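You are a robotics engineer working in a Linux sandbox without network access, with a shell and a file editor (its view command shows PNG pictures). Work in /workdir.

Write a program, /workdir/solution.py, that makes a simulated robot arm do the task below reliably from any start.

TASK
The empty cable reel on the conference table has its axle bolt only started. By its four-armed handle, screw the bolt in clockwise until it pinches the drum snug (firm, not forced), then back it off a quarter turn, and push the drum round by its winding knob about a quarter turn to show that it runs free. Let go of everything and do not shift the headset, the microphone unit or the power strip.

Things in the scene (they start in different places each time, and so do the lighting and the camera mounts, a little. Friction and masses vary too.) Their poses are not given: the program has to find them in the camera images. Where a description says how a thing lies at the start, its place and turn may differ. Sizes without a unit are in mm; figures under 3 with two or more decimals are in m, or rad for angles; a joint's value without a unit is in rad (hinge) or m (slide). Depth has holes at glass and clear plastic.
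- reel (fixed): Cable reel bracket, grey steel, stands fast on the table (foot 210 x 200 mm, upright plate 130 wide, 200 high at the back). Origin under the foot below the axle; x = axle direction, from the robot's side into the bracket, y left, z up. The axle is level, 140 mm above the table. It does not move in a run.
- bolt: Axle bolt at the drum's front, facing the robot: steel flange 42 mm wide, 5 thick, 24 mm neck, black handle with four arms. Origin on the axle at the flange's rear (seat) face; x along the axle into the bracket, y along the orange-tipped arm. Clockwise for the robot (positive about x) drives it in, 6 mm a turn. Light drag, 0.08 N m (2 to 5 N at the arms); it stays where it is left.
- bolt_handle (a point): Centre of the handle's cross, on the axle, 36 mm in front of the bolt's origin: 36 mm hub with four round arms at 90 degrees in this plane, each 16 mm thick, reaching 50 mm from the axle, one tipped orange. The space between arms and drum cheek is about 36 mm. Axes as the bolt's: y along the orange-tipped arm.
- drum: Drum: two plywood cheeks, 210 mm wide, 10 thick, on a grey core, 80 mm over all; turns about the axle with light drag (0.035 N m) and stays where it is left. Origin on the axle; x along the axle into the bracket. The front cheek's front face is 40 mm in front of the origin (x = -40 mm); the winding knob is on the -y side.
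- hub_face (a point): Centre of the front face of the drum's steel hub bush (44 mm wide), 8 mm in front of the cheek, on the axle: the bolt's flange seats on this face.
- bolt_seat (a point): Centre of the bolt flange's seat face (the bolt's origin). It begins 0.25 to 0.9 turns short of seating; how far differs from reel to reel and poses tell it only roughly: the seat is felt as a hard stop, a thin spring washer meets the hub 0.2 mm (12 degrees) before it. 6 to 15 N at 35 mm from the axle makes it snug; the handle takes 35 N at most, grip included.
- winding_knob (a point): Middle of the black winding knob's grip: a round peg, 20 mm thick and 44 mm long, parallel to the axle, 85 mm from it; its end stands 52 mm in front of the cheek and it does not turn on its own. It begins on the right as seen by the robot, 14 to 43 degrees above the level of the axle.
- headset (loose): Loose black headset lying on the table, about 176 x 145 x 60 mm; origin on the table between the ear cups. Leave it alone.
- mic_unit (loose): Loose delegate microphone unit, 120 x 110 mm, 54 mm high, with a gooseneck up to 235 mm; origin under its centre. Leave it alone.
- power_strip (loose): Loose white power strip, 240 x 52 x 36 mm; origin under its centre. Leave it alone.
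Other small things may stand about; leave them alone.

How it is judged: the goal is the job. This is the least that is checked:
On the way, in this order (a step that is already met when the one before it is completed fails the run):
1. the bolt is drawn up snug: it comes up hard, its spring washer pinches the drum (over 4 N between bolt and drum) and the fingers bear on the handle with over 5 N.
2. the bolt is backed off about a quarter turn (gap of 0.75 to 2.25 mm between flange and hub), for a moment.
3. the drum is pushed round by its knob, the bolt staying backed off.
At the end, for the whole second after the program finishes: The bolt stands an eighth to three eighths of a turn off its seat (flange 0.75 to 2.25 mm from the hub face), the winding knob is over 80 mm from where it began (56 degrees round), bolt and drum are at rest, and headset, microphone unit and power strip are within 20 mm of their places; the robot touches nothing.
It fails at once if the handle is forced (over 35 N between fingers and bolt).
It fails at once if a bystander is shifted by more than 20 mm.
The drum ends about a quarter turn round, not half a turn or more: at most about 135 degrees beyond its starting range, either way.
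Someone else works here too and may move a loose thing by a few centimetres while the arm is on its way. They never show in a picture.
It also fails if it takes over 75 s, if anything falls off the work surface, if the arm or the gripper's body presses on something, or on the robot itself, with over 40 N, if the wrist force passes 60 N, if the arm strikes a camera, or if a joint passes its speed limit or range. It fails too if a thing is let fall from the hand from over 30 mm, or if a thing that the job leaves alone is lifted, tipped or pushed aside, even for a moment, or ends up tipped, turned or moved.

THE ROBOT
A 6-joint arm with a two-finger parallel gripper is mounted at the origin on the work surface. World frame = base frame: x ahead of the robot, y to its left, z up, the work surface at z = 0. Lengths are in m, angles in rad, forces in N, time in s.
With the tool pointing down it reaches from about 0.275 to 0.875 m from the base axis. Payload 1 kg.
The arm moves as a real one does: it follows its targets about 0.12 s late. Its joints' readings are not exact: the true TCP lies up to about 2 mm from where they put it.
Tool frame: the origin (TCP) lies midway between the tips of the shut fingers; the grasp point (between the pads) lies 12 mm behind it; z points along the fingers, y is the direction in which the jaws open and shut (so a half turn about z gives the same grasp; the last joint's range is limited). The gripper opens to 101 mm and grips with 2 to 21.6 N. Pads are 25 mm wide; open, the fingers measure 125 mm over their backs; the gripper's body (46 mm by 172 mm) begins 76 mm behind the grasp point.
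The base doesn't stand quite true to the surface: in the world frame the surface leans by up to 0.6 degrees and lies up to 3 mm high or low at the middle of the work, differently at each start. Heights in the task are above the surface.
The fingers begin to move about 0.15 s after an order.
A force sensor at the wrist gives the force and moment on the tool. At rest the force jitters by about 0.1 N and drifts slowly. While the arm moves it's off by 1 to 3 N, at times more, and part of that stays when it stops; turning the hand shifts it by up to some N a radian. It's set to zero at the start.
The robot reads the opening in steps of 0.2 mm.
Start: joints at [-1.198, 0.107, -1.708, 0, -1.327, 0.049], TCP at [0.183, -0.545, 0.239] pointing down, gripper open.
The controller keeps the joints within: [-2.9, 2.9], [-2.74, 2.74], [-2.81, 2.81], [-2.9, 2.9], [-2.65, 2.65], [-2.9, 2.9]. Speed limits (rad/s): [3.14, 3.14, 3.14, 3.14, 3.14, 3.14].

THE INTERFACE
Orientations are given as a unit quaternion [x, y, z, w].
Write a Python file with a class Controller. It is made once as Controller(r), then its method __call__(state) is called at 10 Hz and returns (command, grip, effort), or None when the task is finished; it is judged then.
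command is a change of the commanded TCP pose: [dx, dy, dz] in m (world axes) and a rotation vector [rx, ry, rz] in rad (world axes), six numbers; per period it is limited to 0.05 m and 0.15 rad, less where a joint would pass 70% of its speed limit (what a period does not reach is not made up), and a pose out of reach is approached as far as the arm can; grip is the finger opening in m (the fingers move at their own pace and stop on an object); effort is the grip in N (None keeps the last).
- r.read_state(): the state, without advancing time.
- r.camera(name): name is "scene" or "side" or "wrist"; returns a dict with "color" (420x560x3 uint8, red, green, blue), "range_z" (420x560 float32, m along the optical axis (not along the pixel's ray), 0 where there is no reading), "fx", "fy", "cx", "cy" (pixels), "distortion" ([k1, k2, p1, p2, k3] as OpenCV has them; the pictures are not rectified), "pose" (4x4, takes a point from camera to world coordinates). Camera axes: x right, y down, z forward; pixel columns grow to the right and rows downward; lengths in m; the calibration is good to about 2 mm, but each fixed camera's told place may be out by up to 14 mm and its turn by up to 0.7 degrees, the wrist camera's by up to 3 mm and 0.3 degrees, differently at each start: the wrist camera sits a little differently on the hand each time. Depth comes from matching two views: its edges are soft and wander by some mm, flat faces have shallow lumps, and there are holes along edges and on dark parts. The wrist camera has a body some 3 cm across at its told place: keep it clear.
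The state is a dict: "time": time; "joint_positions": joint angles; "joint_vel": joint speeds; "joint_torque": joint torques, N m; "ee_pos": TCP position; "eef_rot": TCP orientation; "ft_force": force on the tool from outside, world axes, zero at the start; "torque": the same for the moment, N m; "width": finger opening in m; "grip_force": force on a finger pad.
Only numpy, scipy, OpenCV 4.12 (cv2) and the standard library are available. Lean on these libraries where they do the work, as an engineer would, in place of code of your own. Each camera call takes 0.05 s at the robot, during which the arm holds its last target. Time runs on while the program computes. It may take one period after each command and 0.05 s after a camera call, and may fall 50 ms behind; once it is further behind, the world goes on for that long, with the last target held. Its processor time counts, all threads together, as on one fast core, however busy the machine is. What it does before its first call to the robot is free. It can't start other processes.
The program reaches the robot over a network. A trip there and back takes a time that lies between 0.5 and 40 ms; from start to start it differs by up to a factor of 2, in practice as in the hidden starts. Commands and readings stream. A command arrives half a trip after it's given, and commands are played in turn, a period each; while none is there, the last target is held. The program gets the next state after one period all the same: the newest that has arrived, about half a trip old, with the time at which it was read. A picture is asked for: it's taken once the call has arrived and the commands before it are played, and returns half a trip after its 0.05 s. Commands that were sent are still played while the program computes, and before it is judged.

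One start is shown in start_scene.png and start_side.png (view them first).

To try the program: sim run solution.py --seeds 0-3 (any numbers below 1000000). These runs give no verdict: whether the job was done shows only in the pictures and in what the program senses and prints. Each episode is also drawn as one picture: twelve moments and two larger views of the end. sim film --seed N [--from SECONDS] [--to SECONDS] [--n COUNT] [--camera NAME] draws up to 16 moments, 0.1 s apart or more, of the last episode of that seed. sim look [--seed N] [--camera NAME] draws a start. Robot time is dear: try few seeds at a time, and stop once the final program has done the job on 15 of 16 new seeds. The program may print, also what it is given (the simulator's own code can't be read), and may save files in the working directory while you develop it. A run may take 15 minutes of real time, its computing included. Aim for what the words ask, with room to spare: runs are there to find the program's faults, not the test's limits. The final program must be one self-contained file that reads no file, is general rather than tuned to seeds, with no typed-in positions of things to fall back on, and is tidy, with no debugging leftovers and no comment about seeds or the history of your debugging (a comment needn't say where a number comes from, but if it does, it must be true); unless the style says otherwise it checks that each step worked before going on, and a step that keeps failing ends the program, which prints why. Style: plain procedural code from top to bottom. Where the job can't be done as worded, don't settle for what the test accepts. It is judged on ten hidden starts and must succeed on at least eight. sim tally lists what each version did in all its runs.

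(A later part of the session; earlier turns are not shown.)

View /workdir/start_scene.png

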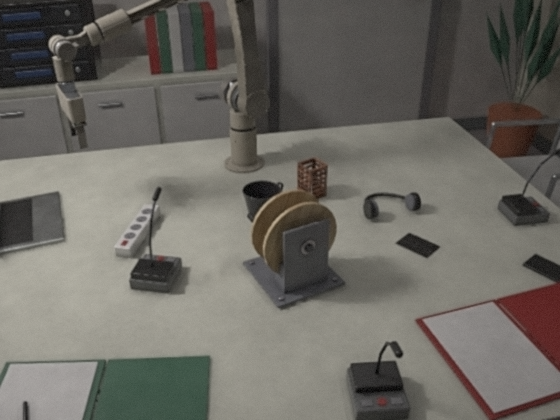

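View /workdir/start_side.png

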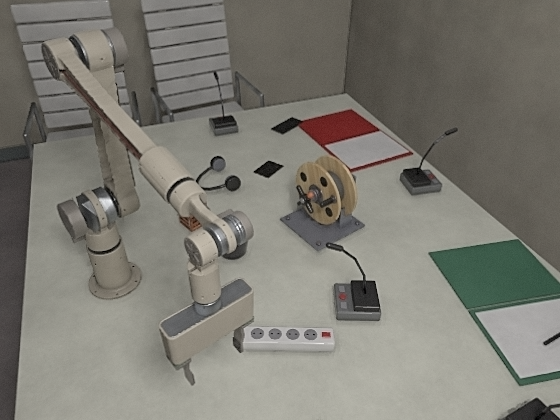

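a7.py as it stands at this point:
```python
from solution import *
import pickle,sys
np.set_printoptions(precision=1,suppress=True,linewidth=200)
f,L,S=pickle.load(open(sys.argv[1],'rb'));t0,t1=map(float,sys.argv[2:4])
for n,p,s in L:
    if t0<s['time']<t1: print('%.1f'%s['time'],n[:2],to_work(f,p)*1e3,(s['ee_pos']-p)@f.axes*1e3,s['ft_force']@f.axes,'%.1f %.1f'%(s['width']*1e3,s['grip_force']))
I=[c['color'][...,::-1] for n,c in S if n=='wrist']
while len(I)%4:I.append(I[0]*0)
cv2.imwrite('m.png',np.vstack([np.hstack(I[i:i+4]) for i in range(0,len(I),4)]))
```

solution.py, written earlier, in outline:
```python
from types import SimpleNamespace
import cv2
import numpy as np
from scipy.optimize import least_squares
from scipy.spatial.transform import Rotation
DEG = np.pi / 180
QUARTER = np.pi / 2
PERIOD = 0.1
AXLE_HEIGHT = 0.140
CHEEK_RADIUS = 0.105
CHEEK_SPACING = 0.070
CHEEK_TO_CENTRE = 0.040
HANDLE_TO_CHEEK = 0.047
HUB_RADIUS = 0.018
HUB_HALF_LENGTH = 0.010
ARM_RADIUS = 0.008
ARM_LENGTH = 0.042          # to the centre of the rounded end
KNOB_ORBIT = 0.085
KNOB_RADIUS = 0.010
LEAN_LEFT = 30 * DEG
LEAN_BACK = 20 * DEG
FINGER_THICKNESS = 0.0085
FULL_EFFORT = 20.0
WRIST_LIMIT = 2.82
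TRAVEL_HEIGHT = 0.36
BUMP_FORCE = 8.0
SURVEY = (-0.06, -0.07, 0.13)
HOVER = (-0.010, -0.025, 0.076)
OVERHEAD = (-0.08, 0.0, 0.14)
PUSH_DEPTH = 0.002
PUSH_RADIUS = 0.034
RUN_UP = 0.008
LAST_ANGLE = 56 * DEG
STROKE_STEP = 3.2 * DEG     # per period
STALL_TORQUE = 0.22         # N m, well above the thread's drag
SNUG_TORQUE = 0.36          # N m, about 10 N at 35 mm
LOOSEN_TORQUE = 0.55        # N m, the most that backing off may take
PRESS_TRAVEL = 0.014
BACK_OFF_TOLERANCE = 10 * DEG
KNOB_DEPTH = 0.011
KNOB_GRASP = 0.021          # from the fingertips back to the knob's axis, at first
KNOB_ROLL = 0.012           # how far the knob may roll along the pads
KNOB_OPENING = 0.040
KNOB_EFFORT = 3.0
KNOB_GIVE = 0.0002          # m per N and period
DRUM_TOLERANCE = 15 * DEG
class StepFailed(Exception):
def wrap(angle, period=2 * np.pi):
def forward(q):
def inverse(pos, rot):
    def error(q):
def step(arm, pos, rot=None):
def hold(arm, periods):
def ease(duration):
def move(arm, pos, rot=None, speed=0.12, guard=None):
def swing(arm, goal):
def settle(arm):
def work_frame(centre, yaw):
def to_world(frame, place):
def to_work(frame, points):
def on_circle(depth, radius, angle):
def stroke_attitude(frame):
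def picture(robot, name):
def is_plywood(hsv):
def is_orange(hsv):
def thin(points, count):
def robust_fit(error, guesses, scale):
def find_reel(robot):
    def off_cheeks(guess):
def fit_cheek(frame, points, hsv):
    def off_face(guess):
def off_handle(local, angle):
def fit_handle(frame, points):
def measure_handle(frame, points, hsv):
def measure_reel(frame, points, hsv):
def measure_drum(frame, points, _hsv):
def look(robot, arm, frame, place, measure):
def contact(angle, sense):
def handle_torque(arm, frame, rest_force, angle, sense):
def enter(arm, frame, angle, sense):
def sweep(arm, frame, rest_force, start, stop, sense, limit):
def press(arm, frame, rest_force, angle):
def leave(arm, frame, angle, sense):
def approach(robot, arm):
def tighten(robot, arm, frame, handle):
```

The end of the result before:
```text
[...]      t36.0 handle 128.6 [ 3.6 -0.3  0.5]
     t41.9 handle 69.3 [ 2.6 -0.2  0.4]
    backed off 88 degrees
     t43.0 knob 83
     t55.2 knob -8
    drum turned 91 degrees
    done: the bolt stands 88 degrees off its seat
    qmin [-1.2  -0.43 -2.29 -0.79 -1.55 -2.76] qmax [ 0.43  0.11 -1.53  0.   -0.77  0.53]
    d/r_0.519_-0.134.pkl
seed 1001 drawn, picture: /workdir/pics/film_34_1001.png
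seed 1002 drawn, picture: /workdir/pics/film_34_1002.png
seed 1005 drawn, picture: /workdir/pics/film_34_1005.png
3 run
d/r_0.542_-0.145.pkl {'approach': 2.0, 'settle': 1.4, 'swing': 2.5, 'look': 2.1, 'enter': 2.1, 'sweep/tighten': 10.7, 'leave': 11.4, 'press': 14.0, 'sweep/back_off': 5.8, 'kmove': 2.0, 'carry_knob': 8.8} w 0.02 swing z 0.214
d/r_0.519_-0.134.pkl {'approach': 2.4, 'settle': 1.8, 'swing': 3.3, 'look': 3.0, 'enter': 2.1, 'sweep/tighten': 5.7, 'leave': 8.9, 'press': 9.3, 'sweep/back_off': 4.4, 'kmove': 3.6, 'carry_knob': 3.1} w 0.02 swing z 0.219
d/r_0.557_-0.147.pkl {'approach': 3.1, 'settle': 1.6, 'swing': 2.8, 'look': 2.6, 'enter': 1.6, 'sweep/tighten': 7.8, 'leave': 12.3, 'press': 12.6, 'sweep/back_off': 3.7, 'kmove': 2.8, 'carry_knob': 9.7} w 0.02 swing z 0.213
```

```bash
cd /workdir; sim film --seed 1001 --from 45 --to 58 --n 12 --camera side; python3 a7.py d/r_0.557_-0.147.pkl 50.5 56.2;python3 a7.py d/r_0.519_-0.134.pkl 28.8 31.2 >t.txt; cat t.txt; python3 a7.py d/r_0.557_-0.147.pkl 0 0
```

View /workdir/m.png

```text
picture: /workdir/pics/part_0_1001.png
50.5 ['move', 'carry_knob'] [ 18.2  87.5 -28.6] [-1.2 -0.7  1.3] [-0.5  0.5 -1.2] 40.0 0.0
50.6 ['hold', 'carry_knob'] [ 18.2  87.5 -28.6] [-0.8 -0.6 -0.4] [-0.9  0.  -1.3] 40.0 0.0
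50.7 ['hold', 'carry_knob'] [ 18.2  87.5 -28.6] [-0.5 -0.3 -0.5] [-0.7  0.2 -1.1] 40.0 0.0
50.8 ['hold', 'carry_knob'] [ 18.2  87.5 -28.6] [-0.2 -0.1 -0.3] [-0.7  0.3 -0.9] 40.0 0.0
50.9 ['move', 'carry_knob'] [ 18.2  86.8 -28.6] [-0.3  0.6 -0.4] [-0.5  0.  -1.1] 40.0 0.0
51.0 ['move', 'carry_knob'] [ 18.2  85.3 -28.6] [-0.2  2.2 -0.3] [-0.7  0.1 -1.5] 38.3 0.0
51.1 ['move', 'carry_knob'] [ 18.2  84.5 -28.6] [0.3 2.4 0.1] [-0.7 -0.  -1.5] 26.8 0.0
51.2 ['hold', 'carry_knob'] [ 18.2  84.5 -28.6] [0.2 2.6 0.1] [-1.   4.  -1.5] 19.8 3.0
51.3 ['hold', 'carry_knob'] [ 18.2  84.5 -28.6] [0.1 2.6 0.1] [-0.3  2.9 -1.5] 19.8 3.0
51.4 ['hold', 'carry_knob'] [ 18.2  84.5 -28.6] [0.2 2.6 0.1] [-0.5  4.2 -1.9] 19.8 3.0
51.5 ['hold', 'carry_knob'] [ 18.2  84.5 -28.6] [0.2 2.5 0.2] [-0.7  4.8 -2. ] 19.8 3.0
51.6 ['carry_knob', 'turn_drum'] [ 18.2  85.5 -28.4] [0.2 1.5 0.1] [-0.4  5.9 -2.2] 19.8 3.0
51.7 ['carry_knob', 'turn_drum'] [ 18.2  86.7 -27.5] [ 0.2  0.3 -0.8] [ 0.   6.2 -2.1] 19.8 3.0
51.8 ['carry_knob', 'turn_drum'] [ 18.3  88.1 -26. ] [ 0.1 -1.  -1.8] [ 0.2  5.7 -2.3] 19.8 3.0
51.9 ['carry_knob', 'turn_drum'] [ 18.4  89.3 -23.9] [-0.1 -2.1 -3. ] [ 0.   4.4 -2.4] 19.8 3.0
52.0 ['carry_knob', 'turn_drum'] [ 18.4  90.2 -21.2] [-0.1 -3.  -4.2] [ 0.9  3.2 -2.4] 19.8 3.0
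52.1 ['carry_knob', 'turn_drum'] [ 18.6  90.8 -18. ] [-0.3 -3.5 -5.3] [ 1.6  1.2 -2.5] 19.8 3.0
52.2 ['carry_knob', 'turn_drum'] [ 18.9  90.9 -14.3] [-0.7 -3.5 -6.1] [ 2.2  0.3 -2.1] 19.8 3.0
52.3 ['carry_knob', 'turn_drum'] [ 19.4  90.6 -10.3] [-1.2 -3.3 -6.9] [ 2.2 -0.8 -2.2] 19.8 3.0
52.4 ['carry_knob', 'turn_drum'] [19.8 89.9 -5.9] [-1.9 -2.8 -7.7] [ 1.5 -1.6 -2.4] 19.8 3.0
52.5 ['carry_knob', 'turn_drum'] [20.  88.8 -1.2] [-2.3 -2.1 -8.4] [ 1.1 -1.8 -3. ] 19.8 3.0
52.6 ['carry_knob', 'turn_drum'] [20.2 87.3  3.6] [-2.4 -1.4 -8.8] [ 1.2 -2.4 -2.5] 19.8 3.0
52.7 ['carry_knob', 'turn_drum'] [20.4 85.5  8.7] [-2.6 -0.7 -9.2] [ 1.  -3.2 -2.7] 19.8 3.0
52.8 ['carry_knob', 'turn_drum'] [20.5 83.1 13.7] [-2.7  0.1 -9.4] [ 0.2 -3.  -3.9] 19.8 3.0
52.9 ['carry_knob', 'turn_drum'] [20.5 80.4 18.8] [-2.6  0.8 -9.4] [-0.3 -4.4 -3.6] 19.8 3.0
53.0 ['carry_knob', 'turn_drum'] [20.3 77.1 23.7] [-2.5  1.6 -9.3] [-0.8 -4.7 -4.2] 19.6 3.0
53.1 ['carry_knob', 'turn_drum'] [20.1 73.4 28.4] [-2.2  2.3 -9.1] [-0.3 -5.3 -5.7] 19.4 3.1
53.2 ['carry_knob', 'turn_drum'] [19.9 69.2 32.8] [-2.1  2.9 -8.7] [ 0.5 -4.9 -7. ] 19.4 3.1
53.3 ['carry_knob', 'turn_drum'] [20.  64.6 36.9] [-2.1  3.5 -8.3] [ 0.  -5.5 -7.6] 19.1 3.1
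53.4 ['carry_knob', 'turn_drum'] [19.9 59.7 40.6] [-2.   5.  -7.3] [-1.4 -4.7 -7.1] 19.4 3.2
53.5 ['carry_knob', 'turn_drum'] [19.5 55.5 45.3] [-1.6  5.5 -7.6] [-1.2 -4.  -7.7] 19.4 3.1
53.6 ['carry_knob', 'turn_drum'] [19.2 51.2 49.7] [-1.   5.7 -7.1] [-0.5 -3.7 -7.3] 19.6 3.0
53.7 ['carry_knob', 'turn_drum'] [19.  46.9 53.6] [-0.2  6.9 -5.4] [-1.3 -3.5 -7. ] 19.8 3.0
53.8 ['carry_knob', 'turn_drum'] [18.7 42.5 57.2] [ 0.5  7.2 -4.2] [-1.3 -2.  -6.5] 19.8 3.0
53.9 ['carry_knob', 'turn_drum'] [18.4 38.2 60.3] [ 0.9  6.8 -3.7] [-0.7 -2.6 -6.3] 19.8 3.0
54.0 ['carry_knob', 'turn_drum'] [18.2 34.  62.9] [ 1.   6.5 -2.9] [ 0.2 -2.3 -6.5] 19.8 3.0
54.1 ['carry_knob', 'turn_drum'] [18.4 30.  64.7] [ 0.8  6.4 -1.8] [ 0.6 -0.9 -6.6] 19.8 3.0
54.2 ['carry_knob', 'turn_drum'] [18.6 26.1 66.2] [ 0.5  6.2 -1.2] [-0.4 -0.7 -6.3] 20.0 3.0
54.3 ['carry_knob', 'turn_drum'] [18.7 22.5 67.4] [ 0.5  6.2 -0.7] [-0.9 -0.4 -5.1] 20.0 3.0
54.4 ['carry_knob', 'turn_drum'] [18.6 19.2 68.3] [ 0.6  6.1 -0.2] [-1.3  0.5 -4.2] 20.0 3.0
54.5 ['carry_knob', 'turn_drum'] [18.5 16.1 69. ] [0.7 6.  0.4] [-2.   1.3 -3.4] 20.0 3.0
54.6 ['carry_knob', 'turn_drum'] [18.2 13.4 69.5] [0.9 5.6 0.9] [-2.6  0.9 -1.4] 20.0 3.0
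54.7 ['carry_knob', 'turn_drum'] [17.9 11.1 69.9] [1.3 5.2 1.3] [-3.   1.4 -0.4] 20.0 3.0
54.8 ['carry_knob', 'turn_drum'] [17.4  9.1 70.4] [1.9 4.1 1.3] [-2.3  0.8 -0.2] 20.0 3.0
54.9 ['carry_knob', 'turn_drum'] [17.1  7.7 70.7] [2.3 2.9 1.3] [-1.1  1.4 -0.6] 20.0 3.0
55.0 ['carry_knob', 'turn_drum'] [17.   6.9 70.9] [2.4 1.9 1.4] [-0.6  1.2  0.3] 20.0 3.0
55.1 ['carry_knob', 'turn_drum'] [17.   6.6 71.2] [2.4 0.9 1.3] [ 0.5  1.8 -0.3] 20.0 3.0
55.2 ['hold', 'carry_knob'] [17.   6.6 71.2] [2.3 0.2 1.4] [ 1.4  0.9 -0.5] 20.0 3.0
55.3 ['hold', 'carry_knob'] [17.   6.6 71.2] [2.3 0.1 1.3] [ 2.3  0.9 -0.6] 20.0 3.0
55.4 ['hold', 'carry_knob'] [17.   6.6 71.2] [2.3 0.  1.4] [ 3.2  1.  -0.5] 20.0 3.0
55.5 ['hold', 'carry_knob'] [17.   6.6 71.2] [-1.  -0.2  0. ] [-1.2  0.   0.5] 21.6 0.0
55.6 ['hold', 'carry_knob'] [17.   6.6 71.2] [-5.6 -3.8 -5.5] [-0.1 -1.1 -1.7] 31.5 0.0
55.7 ['hold', 'carry_knob'] [17.   6.6 71.2] [-4.8 -2.1 -4. ] [-0.5  1.5 -0.7] 33.7 0.0
55.8 ['move', 'carry_knob'] [16.1  6.6 73.8] [-4.9 -3.1 -7.8] [-1.7 -0.1 -1.5] 33.9 0.0
55.9 ['move', 'carry_knob'] [13.6  6.6 80.6] [ -2.1  -2.8 -12.2] [-0.2  0.1 -1.8] 34.1 0.0
56.0 ['move', 'carry_knob'] [10.3  6.6 89.7] [  0.5  -1.7 -14.5] [-1.4 -0.9 -0.5] 34.1 0.0
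56.1 ['move', 'carry_knob'] [ 6.6  6.6 99.7] [  2.2  -1.2 -15.1] [-0.1  0.5 -1.4] 34.1 0.0
28.9 ['sweep', 'tighten'] [  2.  -45.2  18.9] [-0.5 -2.9 -1. ] [-1.5  0.3 -0.1] 0.4 0.0
29.0 ['sweep', 'tighten'] [  2.  -43.2  18.9] [-0.4 -2.8 -0.8] [-1.6  0.8 -0.2] 0.4 0.0
29.1 ['sweep', 'tighten'] [  2.  -41.4  20.8] [-0.6 -2.6 -2.7] [-1.7  0.4 -0.3] 0.4 0.0
29.2 ['sweep', 'tighten'] [  2.  -39.4  22.6] [-1.  -3.  -3.6] [-1.6  0.2 -0.4] 0.4 0.4
29.3 ['sweep', 'tighten'] [  2.  -37.4  24.2] [-1.3 -4.6 -4.4] [-0.2 -1.3 -1.5] 0.4 0.9
29.4 ['sweep', 'tighten'] [  2.  -35.4  25.8] [-1.2 -4.3 -3.7] [-0.9 -1.9 -0.5] 0.4 1.1
29.5 ['sweep', 'tighten'] [  2.  -33.2  27.2] [-1.1 -4.2 -3.2] [-1.6 -1.7 -0.1] 0.4 1.3
29.6 ['sweep', 'tighten'] [  2.  -31.1  28.6] [-1.  -4.1 -2.8] [-2.2 -2.7 -0.8] 0.4 1.5
29.7 ['sweep', 'tighten'] [  2.  -28.8  29.8] [-0.9 -4.2 -2.5] [-2.7 -3.4  0. ] 0.4 1.7
29.8 ['sweep', 'tighten'] [  2.  -26.6  30.8] [-1.  -5.4 -3. ] [-1.7 -5.  -0.7] 0.4 2.5
29.9 ['press', 'tighten'] [  2.  -28.5  30.8] [-1.1 -3.3 -2.8] [-0.1 -7.6 -3. ] 0.4 4.0
30.0 ['hold', 'press'] [  2.  -28.5  30.8] [-1.1 -3.3 -2.8] [ 0.9 -7.5 -3.8] 0.4 3.9
30.1 ['hold', 'press'] [  2.  -28.5  30.8] [-1.1 -3.3 -2.8] [ 0.9 -7.3 -4. ] 0.4 3.8
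30.2 ['press', 'tighten'] [  2.  -28.5  30.8] [-1.1 -3.3 -2.7] [ 1.  -7.3 -4. ] 0.4 3.8
30.3 ['press', 'tighten'] [  2.  -28.5  30.8] [-1.1 -3.3 -2.7] [ 0.9 -7.3 -4. ] 0.4 3.8
30.4 ['press', 'tighten'] [  2.  -28.5  30.8] [-1.1 -3.3 -2.7] [ 0.9 -7.2 -3.9] 0.4 3.8
30.5 ['move', 'leave'] [  1.7 -31.4  30.1] [-0.8 -0.4 -2. ] [ 1.3 -6.8 -4.1] 0.4 3.7
30.6 ['move', 'leave'] [  1.2 -36.9  28.8] [-0.3  5.  -0.7] [ 1.6 -4.7 -4.5] 0.4 2.7
30.7 ['move', 'leave'] [  0.9 -39.8  28.1] [-0.4  7.6  0.5] [-1.5 -0.6 -0.8] 0.4 0.6
30.8 ['move', 'leave'] [  1.  -39.8  32.2] [ 0.9  5.1 -2.2] [-0.7  0.8  0.4] 0.4 0.0
30.9 ['move', 'leave'] [  1.3 -39.8  42.1] [ -1.3   2.5 -11.6] [-1.9  0.5 -0.4] 0.4 0.0
31.0 ['move', 'leave'] [  1.6 -39.8  54. ] [ -1.8   1.1 -16.3] [-1.2  0.7 -0. ] 0.4 0.0
31.1 ['move', 'leave'] [  1.9 -39.8  63.9] [ -0.3   0.9 -13.7] [-1.8  0.3 -0.2] 0.4 0.0
31.2 ['move', 'leave'] [  2.  -39.8  68. ] [ 0.2  0.6 -7.1] [-1.7  0.7  1.2] 0.4 0.0
```

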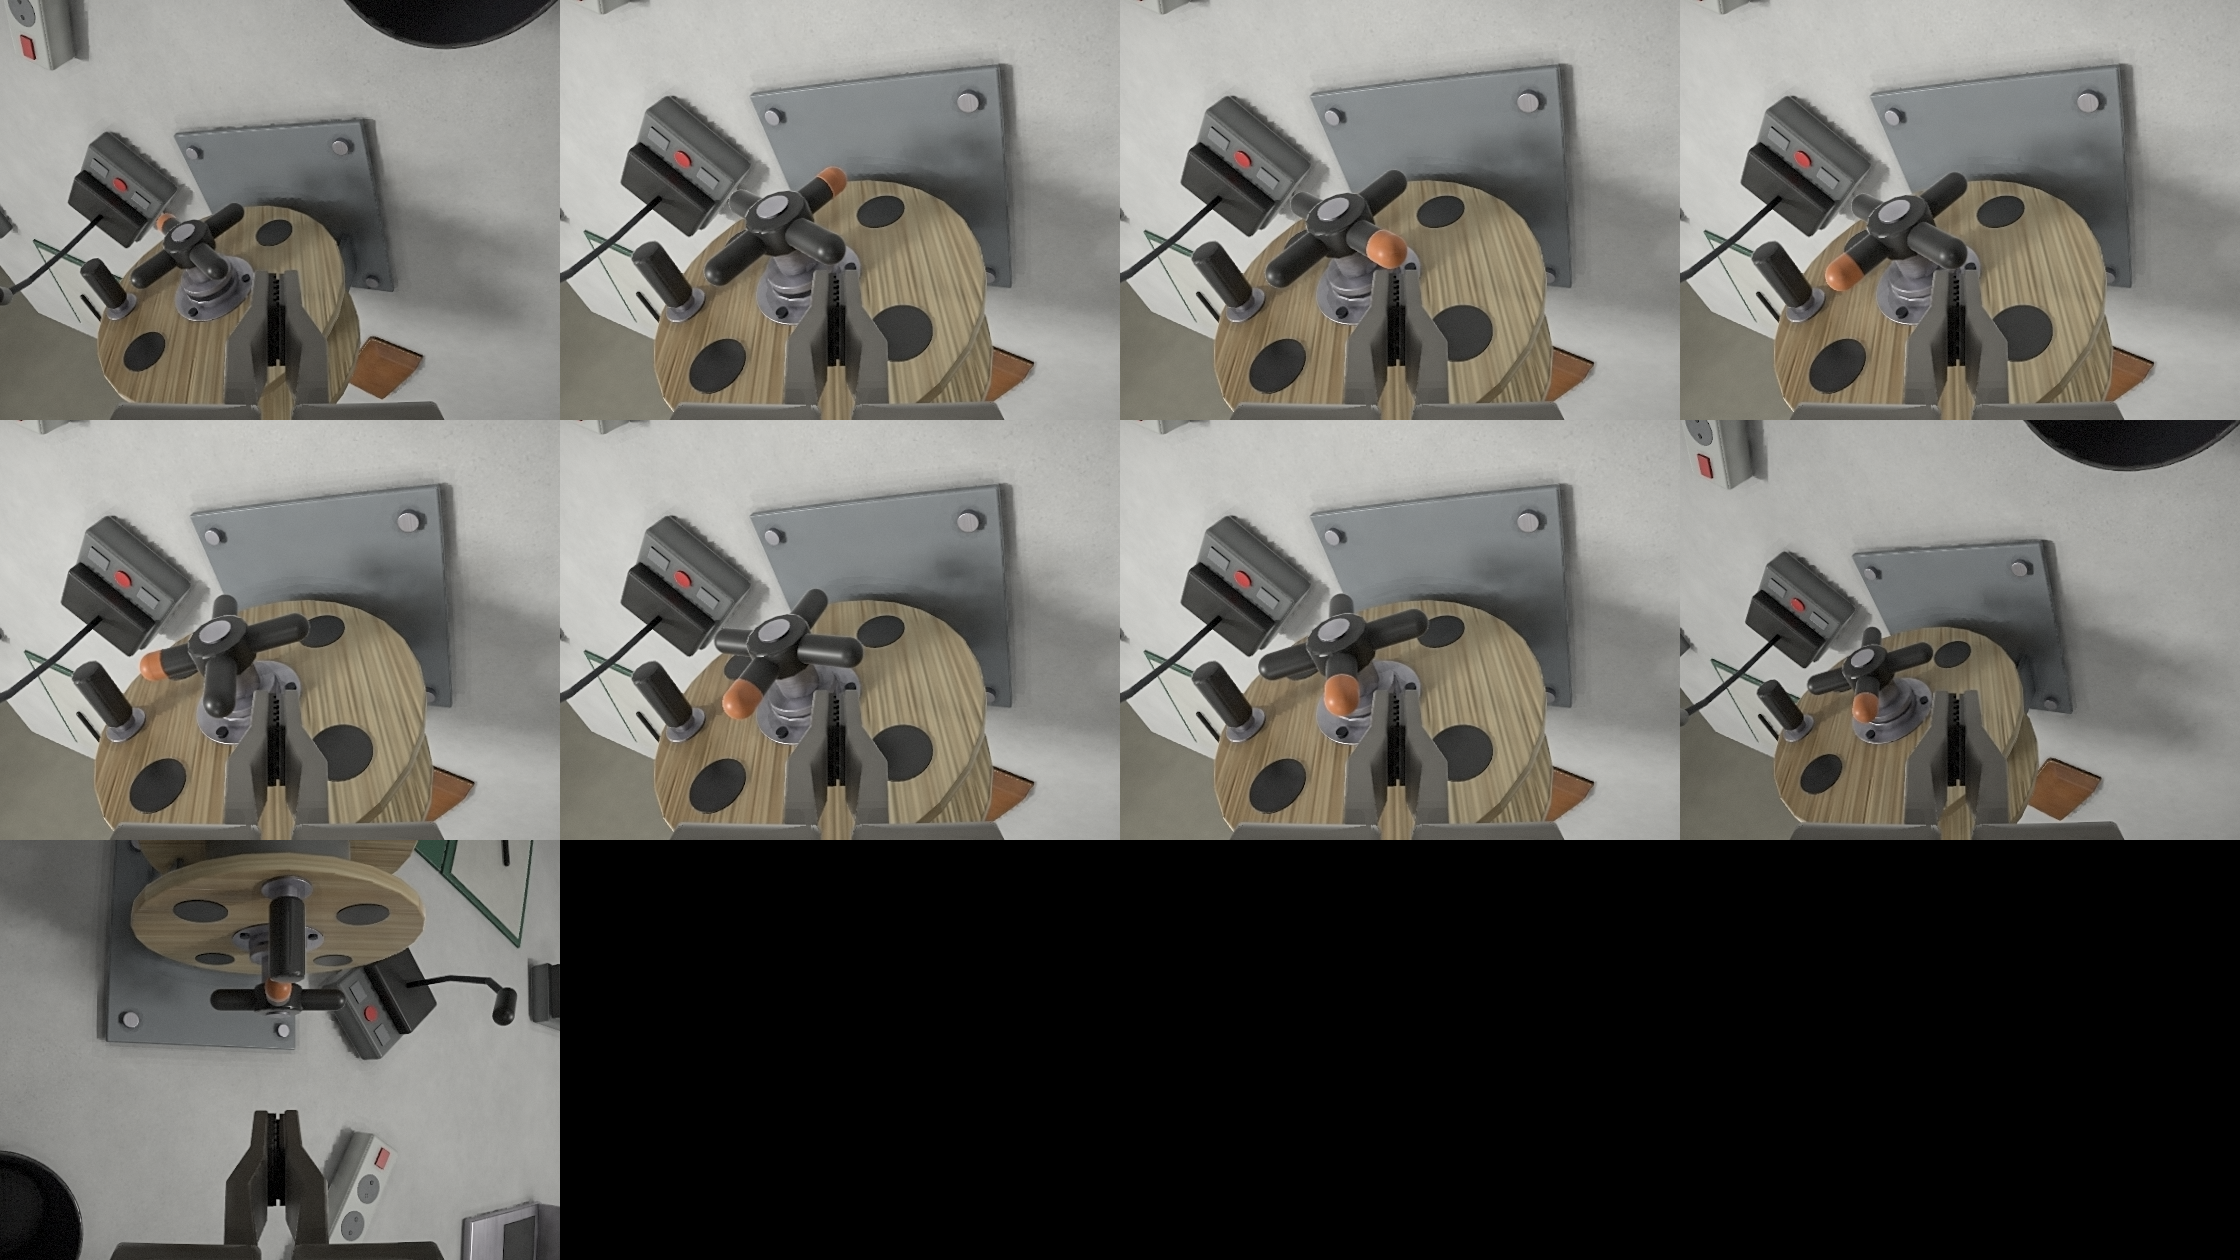

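```bash
cd /workdir; cat > a11.py <<'E'
from solution import *
from scipy.spatial import cKDTree
import pickle,glob
class Rb:
    def __init__(s,c):s.c=c
    def camera(s,n):return s.c[n]
g=np.mgrid[-.023:.0231:.0115,-.086:.0861:.0086,-.18:-.0879:.023].reshape(3,-1).T
g=np.vstack([g,np.mgrid[-.012:.0121:.012,-.033:.0331:.011,-.088:.001:.011].reshape(3,-1).T,[[.09,0,-.135]]])
for fn in glob.glob('d/r_*'):
    f,L,S=pickle.load(open(fn,'rb'))
    P=np.vstack([picture(Rb(dict([x])),x[0])[0] for x in S[:1]+S[2:4]])
    l=Rotation.from_euler('z',-f.yaw).apply(P-f.centre)
    m=(P[:,2]>.04)&(P[:,2]<.25)&((abs(l[:,1])>.135)|(l[:,0]<-.13))&(P[:,0]>.2)&(P[:,1]>-.45)&(abs(l[:,0])<.35)&(abs(l[:,1])<.4)
    s0=[s for n,p,s in L if n[:2]==['hold','look']][0]
    m&=np.linalg.norm(P-s0['ee_pos'],axis=1)>.11
    Q=P[m];t=cKDTree(Q);Q=Q[t.query(Q,8)[0][:,-1]<.008];t=cKDTree(Q)
    best=min((t.query(Rotation.from_quat(s['eef_rot']).apply(g)+s['ee_pos'])[0].min(),s['time'],n[:2],s) for n,p,s in L[15:])
    s=best[3];d,i=t.query(Rotation.from_quat(s['eef_rot']).apply(g)+s['ee_pos']);q=Q[i[d.argmin()]]
    print(fn,round(best[0],3),best[1:3],Rotation.from_euler('z',-f.yaw).apply(q-f.centre).round(3))
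E
python3 a11.py
```

```text
d/r_0.519_-0.134.pkl 0.092 (28.775, ['sweep', 'tighten']) [-0.114  0.141 -0.049]
d/r_0.557_-0.147.pkl 0.042 (51.0167, ['move', 'carry_knob']) [-0.008 -0.14   0.081]
d/r_0.574_0.171.pkl 0.095 (23.3167, ['sweep', 'tighten']) [-0.06   0.18  -0.077]
d/r_0.632_0.018.pkl 0.107 (3.925, ['swing', 'approach']) [-0.037 -0.341  0.099]
d/r_0.478_-0.097.pkl 0.152 (27.775, ['hold', 'enter']) [-0.146  0.263 -0.05 ]
d/r_0.479_0.066.pkl 0.091 (28.375, ['sweep', 'tighten']) [-0.064  0.155 -0.074]
d/r_0.542_-0.145.pkl 0.092 (47.3333, ['move', 'carry_knob']) [-0.017 -0.202  0.068]
d/r_0.457_-0.110.pkl 0.123 (39.4833, ['move', 'carry_knob']) [ 0.125 -0.179  0.085]
d/r_0.611_-0.025.pkl 0.13 (3.9167, ['swing', 'approach']) [-0.04  -0.328  0.079]
d/r_0.543_-0.145.pkl 0.083 (44.1833, ['move', 'carry_knob']) [-0.001 -0.198  0.057]
d/r_0.502_-0.021.pkl 0.144 (16.15, ['sweep', 'tighten']) [-0.197  0.169 -0.035]
d/r_0.618_0.022.pkl 0.178 (36.5167, ['hold', 'carry_knob']) [-0.197 -0.113 -0.046]
```

```bash
cd /workdir; python3 -c "import solution"; cat solution.py dbg_tail.py | cmp - dbg.py && echo same; awk 'length>100' solution.py; grep -n "^def \|^class " solution.py | awk '{print $2}' | tr '\n' ' '; sim run solution.py --seeds 2000-2007
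```

```text
same
StepFailed(Exception): wrap(angle, forward(q): inverse(pos, step(arm, hold(arm, ease(duration): move(arm, swing(arm, settle(arm): work_frame(centre, to_world(frame, to_work(frame, on_circle(depth, stroke_attitude(frame): picture(robot, is_plywood(hsv): is_orange(hsv): thin(points, robust_fit(error, find_reel(robot): fit_cheek(frame, off_handle(local, fit_handle(frame, measure_handle(frame, measure_reel(frame, measure_drum(frame, look(robot, contact(angle, handle_torque(arm, enter(arm, sweep(arm, press(arm, leave(arm, approach(robot, tighten(robot, back_off(robot, carry_knob(arm, turn_drum(robot, job(robot, Controller: seed 2000: ran (51.92 s, 0.05 s of it while the program computed)
  peaks (forces smoothed over 0.04 s; joint_speed as a share of its limit): {'wrist_N': 11.08, 'joint_speed': 0.38}
  printed:
    snug with 0.36 N m after 173 degrees
    backed off 90 degrees
    drum turned 91 degrees
    done: the bolt stands 88 degrees off its seat
seed 2001: ran (48.81 s, 0.05 s of it while the program computed)
  peaks (forces smoothed over 0.04 s; joint_speed as a share of its limit): {'wrist_N': 12.22, 'joint_speed': 0.36}
  printed:
    snug with 0.38 N m after 222 degrees
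    backed off 80 degrees
    drum turned 89 degrees
    done: the bolt stands 80 degrees off its seat
seed 2002: ran (49.51 s, 0.07 s of it while the program computed)
  peaks (forces smoothed over 0.04 s; joint_speed as a share of its limit): {'wrist_N': 8.96, 'joint_speed': 0.4}
  printed:
    snug with 0.35 N m after 162 degrees
    backed off 86 degrees
    drum turned 92 degrees
    done: the bolt stands 85 degrees off its seat
seed 2003: ran (44.83 s, 0.06 s of it while the program computed)
  peaks (forces smoothed over 0.04 s; joint_speed as a share of its limit): {'wrist_N': 11.53, 'joint_speed': 0.38}
  printed:
    snug with 0.34 N m after 96 degrees
    backed off 86 degrees
    drum turned 90 degrees
    done: the bolt stands 86 degrees off its seat
seed 2004: ran (51.18 s, 0.05 s of it while the program computed)
  peaks (forces smoothed over 0.04 s; joint_speed as a share of its limit): {'wrist_N': 11.05, 'joint_speed': 0.37}
  printed:
    snug with 0.40 N m after 195 degrees
    backed off 88 degrees
    drum turned 90 degrees
    done: the bolt stands 88 degrees off its seat
seed 2005: ran (62.69 s)
  peaks (forces smoothed over 0.04 s; joint_speed as a share of its limit): {'wrist_N': 9.47, 'joint_speed': 0.37}
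  printed:
    snug with 0.37 N m after 318 degrees
    backed off 93 degrees
    drum turned 93 degrees
    done: the bolt stands 93 degrees off its seat
seed 2006: ran (56.33 s)
  peaks (forces smoothed over 0.04 s; joint_speed as a share of its limit): {'wrist_N': 12.28, 'joint_speed': 0.39}
  printed:
    snug with 0.53 N m after 254 degrees
    backed off 85 degrees
    drum turned 90 degrees
    done: the bolt stands 85 degrees off its seat
seed 2007: ran (57.84 s, 0.05 s of it while the program computed)
  peaks (forces smoothed over 0.04 s; joint_speed as a share of its limit): {'wrist_N': 11.28, 'joint_speed': 0.37}
  printed:
    snug with 0.35 N m after 254 degrees
    backed off 94 degrees
    drum turned 93 degrees
    done: the bolt stands 94 degrees off its seat
seed 2000 drawn, picture: /workdir/pics/film_42_2000.png
seed 2001 drawn, picture: /workdir/pics/film_42_2001.png
seed 2002 drawn, picture: /workdir/pics/film_42_2002.png
seed 2003 drawn, picture: /workdir/pics/film_42_2003.png
seed 2004 drawn, picture: /workdir/pics/film_42_2004.png
seed 2005 drawn, picture: /workdir/pics/film_42_2005.png
seed 2006 drawn, picture: /workdir/pics/film_42_2006.png
seed 2007 drawn, picture: /workdir/pics/film_42_2007.png
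8 run
```

```bash
cd /workdir; sim run dbg.py --seeds 2006 | tee t.txt; f=$(grep -o 'd/r_.*pkl' t.txt); python3 a7.py $f 0 75 | grep -B14 -A14 -m1 press
```

```text
seed 2006: ran (56.39 s, 0.07 s of it while the program computed)
  peaks (forces smoothed over 0.04 s; joint_speed as a share of its limit): {'wrist_N': 12.28, 'joint_speed': 0.39}
  printed:
     t8.2 handle -22.7 [-1.2 -5.1  2.3]
    reel [0.573 0.055 0.139] -5.4 coarse err [-13.9  -5.3   2.4]
     t14.8 handle 55.2 [1.7 0.4 0.2]
     t21.2 handle 144.6 [3.2 0.2 0.2]
     t27.4 handle -128.7 [4.7 0.1 0.2]
     t31.7 handle -128.6 [4.7 0.2 0.2]
    snug with 0.53 N m after 254 degrees
     t35.5 handle -140.1 [4.3 0.2 0.2]
     t41.7 handle 146.2 [3.2 0.1 0.3]
    backed off 85 degrees
     t42.8 knob 79
     t55.0 knob -11
    drum turned 90 degrees
    done: the bolt stands 85 degrees off its seat
    qmin [-1.2  -0.11 -2.04 -0.73 -1.56 -2.43] qmax [ 0.69  0.22 -1.52  0.   -1.01  0.83]
    d/r_0.573_0.055.pkl
seed 2006 drawn, picture: /workdir/pics/film_43_2006.png
1 run
28.4 ['move', 'enter'] [  2.  -50.8  32. ] [-0.3 -0.1  9.6] [ 1.   1.4 -0.7] 0.4 0.0
28.5 ['move', 'enter'] [  2.  -50.8  25.5] [-0.4 -0.1  8.1] [ 0.7  1.6 -0.7] 0.4 0.0
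28.6 ['move', 'enter'] [  2.  -50.8  21.1] [-0.6 -0.   5.5] [ 1.   1.1 -1.2] 0.4 0.0
28.7 ['move', 'enter'] [  2.  -50.8  19.4] [-0.6 -0.   2.1] [ 1.4  1.7 -0.7] 0.4 0.0
28.8 ['hold', 'enter'] [  2.  -50.8  19.4] [-0.6 -0.  -0.4] [ 0.7  1.6 -0.8] 0.4 0.0
28.9 ['hold', 'enter'] [  2.  -50.8  19.4] [-0.4 -0.1 -0.6] [ 0.5  1.  -0.7] 0.4 0.0
29.0 ['hold', 'enter'] [  2.  -50.8  19.4] [-0.2 -0.1 -0.4] [ 0.8  1.4 -0.5] 0.4 0.0
29.1 ['sweep', 'tighten'] [  2.  -48.8  19.4] [-0.3 -2.1 -0.7] [ 0.7  1.1 -0.6] 0.4 0.0
29.2 ['sweep', 'tighten'] [  2.  -46.8  19.4] [-0.5 -3.  -1.2] [ 1.1  1.3 -0.6] 0.4 0.0
29.3 ['sweep', 'tighten'] [  2.  -44.8  19.4] [-0.6 -2.9 -1.3] [ 0.7  1.4 -0.4] 0.4 0.0
29.4 ['sweep', 'tighten'] [  2.  -42.8  19.4] [-0.4 -2.8 -1. ] [ 0.3  1.5 -0.3] 0.4 0.0
29.5 ['sweep', 'tighten'] [  2.  -40.9  21.2] [-0.5 -3.  -2.8] [ 0.4  0.1 -1.2] 0.4 0.3
29.6 ['sweep', 'tighten'] [  2.  -38.9  23. ] [-0.6 -4.7 -4.4] [ 2.  -1.6 -2.9] 0.4 1.4
29.7 ['sweep', 'tighten'] [  2.  -36.9  24.6] [-1.1 -6.5 -5.3] [ 2.9 -4.  -4.9] 0.4 2.7
29.8 ['press', 'tighten'] [  2.  -38.8  24.6] [-1.4 -4.4 -4.9] [ 4.6 -7.5 -8. ] 0.4 4.2
29.9 ['hold', 'press'] [  2.  -38.8  24.6] [-1.7 -4.3 -4.6] [ 4.4 -7.8 -7.5] 0.4 4.3
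30.0 ['hold', 'press'] [  2.  -38.8  24.6] [-1.7 -4.3 -4.6] [ 5.  -7.6 -7.7] 0.4 4.3
30.1 ['press', 'tighten'] [  2.  -38.8  24.6] [-1.7 -4.3 -4.6] [ 4.9 -7.7 -7.9] 0.4 4.3
30.2 ['press', 'tighten'] [  2.  -38.8  24.6] [-1.7 -4.3 -4.6] [ 4.9 -7.6 -7.6] 0.4 4.3
30.3 ['press', 'tighten'] [  2.  -38.8  24.6] [-1.7 -4.3 -4.6] [ 4.8 -7.8 -7.7] 0.4 4.3
30.4 ['move', 'leave'] [  1.6 -42.   23.5] [-1.2 -1.1 -3.4] [ 5.  -7.5 -7.6] 0.4 4.2
30.5 ['move', 'leave'] [  0.7 -48.   21.2] [-0.7  4.6 -1. ] [ 3.3 -4.8 -5.3] 0.4 3.1
30.6 ['move', 'leave'] [  0.3 -51.1  20.1] [-0.6  7.5  0.5] [ 1.5 -0.2 -1.8] 0.4 0.8
30.7 ['move', 'leave'] [  0.4 -51.1  23.6] [ 0.1  5.1 -2.1] [ 1.3  1.1 -0.5] 0.4 0.0
30.8 ['move', 'leave'] [  0.7 -51.1  32.5] [-1.   2.6 -9.9] [ 0.8  1.2 -0.8] 0.4 0.0
30.9 ['move', 'leave'] [  1.2 -51.1  44. ] [ -1.2   1.4 -15.4] [ 0.7  0.9 -1.3] 0.4 0.0
31.0 ['move', 'leave'] [  1.6 -51.1  55.6] [ -0.8   0.8 -15.8] [ 0.9  0.4 -1.6] 0.4 0.0
31.1 ['move', 'leave'] [  1.9 -51.1  64.4] [ -0.4   0.3 -12.6] [ 1.1  1.8 -0.7] 0.4 0.0
31.2 ['move', 'leave'] [  2.  -51.1  68. ] [-0.1  0.1 -6.4] [ 1.   1.4 -0.5] 0.4 0.0
Traceback (most recent call last):
  File "/workdir/a7.py", line 6, in <module>
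    if t0<s['time']<t1: print('%.1f'%s['time'],n[:2],to_work(f,p)*1e3,(s['ee_pos']-p)@f.axes*1e3,s['ft_force']@f.axes,'%.1f %.1f'%(s['width']*1e3,s['grip_force']))
                        ~~~~~^^^^^^^^^^^^^^^^^^^^^^^^^^^^^^^^^^^^^^^^^^^^^^^^^^^^^^^^^^^^^^^^^^^^^^^^^^^^^^^^^^^^^^^^^^^^^^^^^^^^^^^^^^^^^^^^^^^^^^^^^^^^^^^^^^^^^^
BrokenPipeError: [Errno 32] Broken pipe
```

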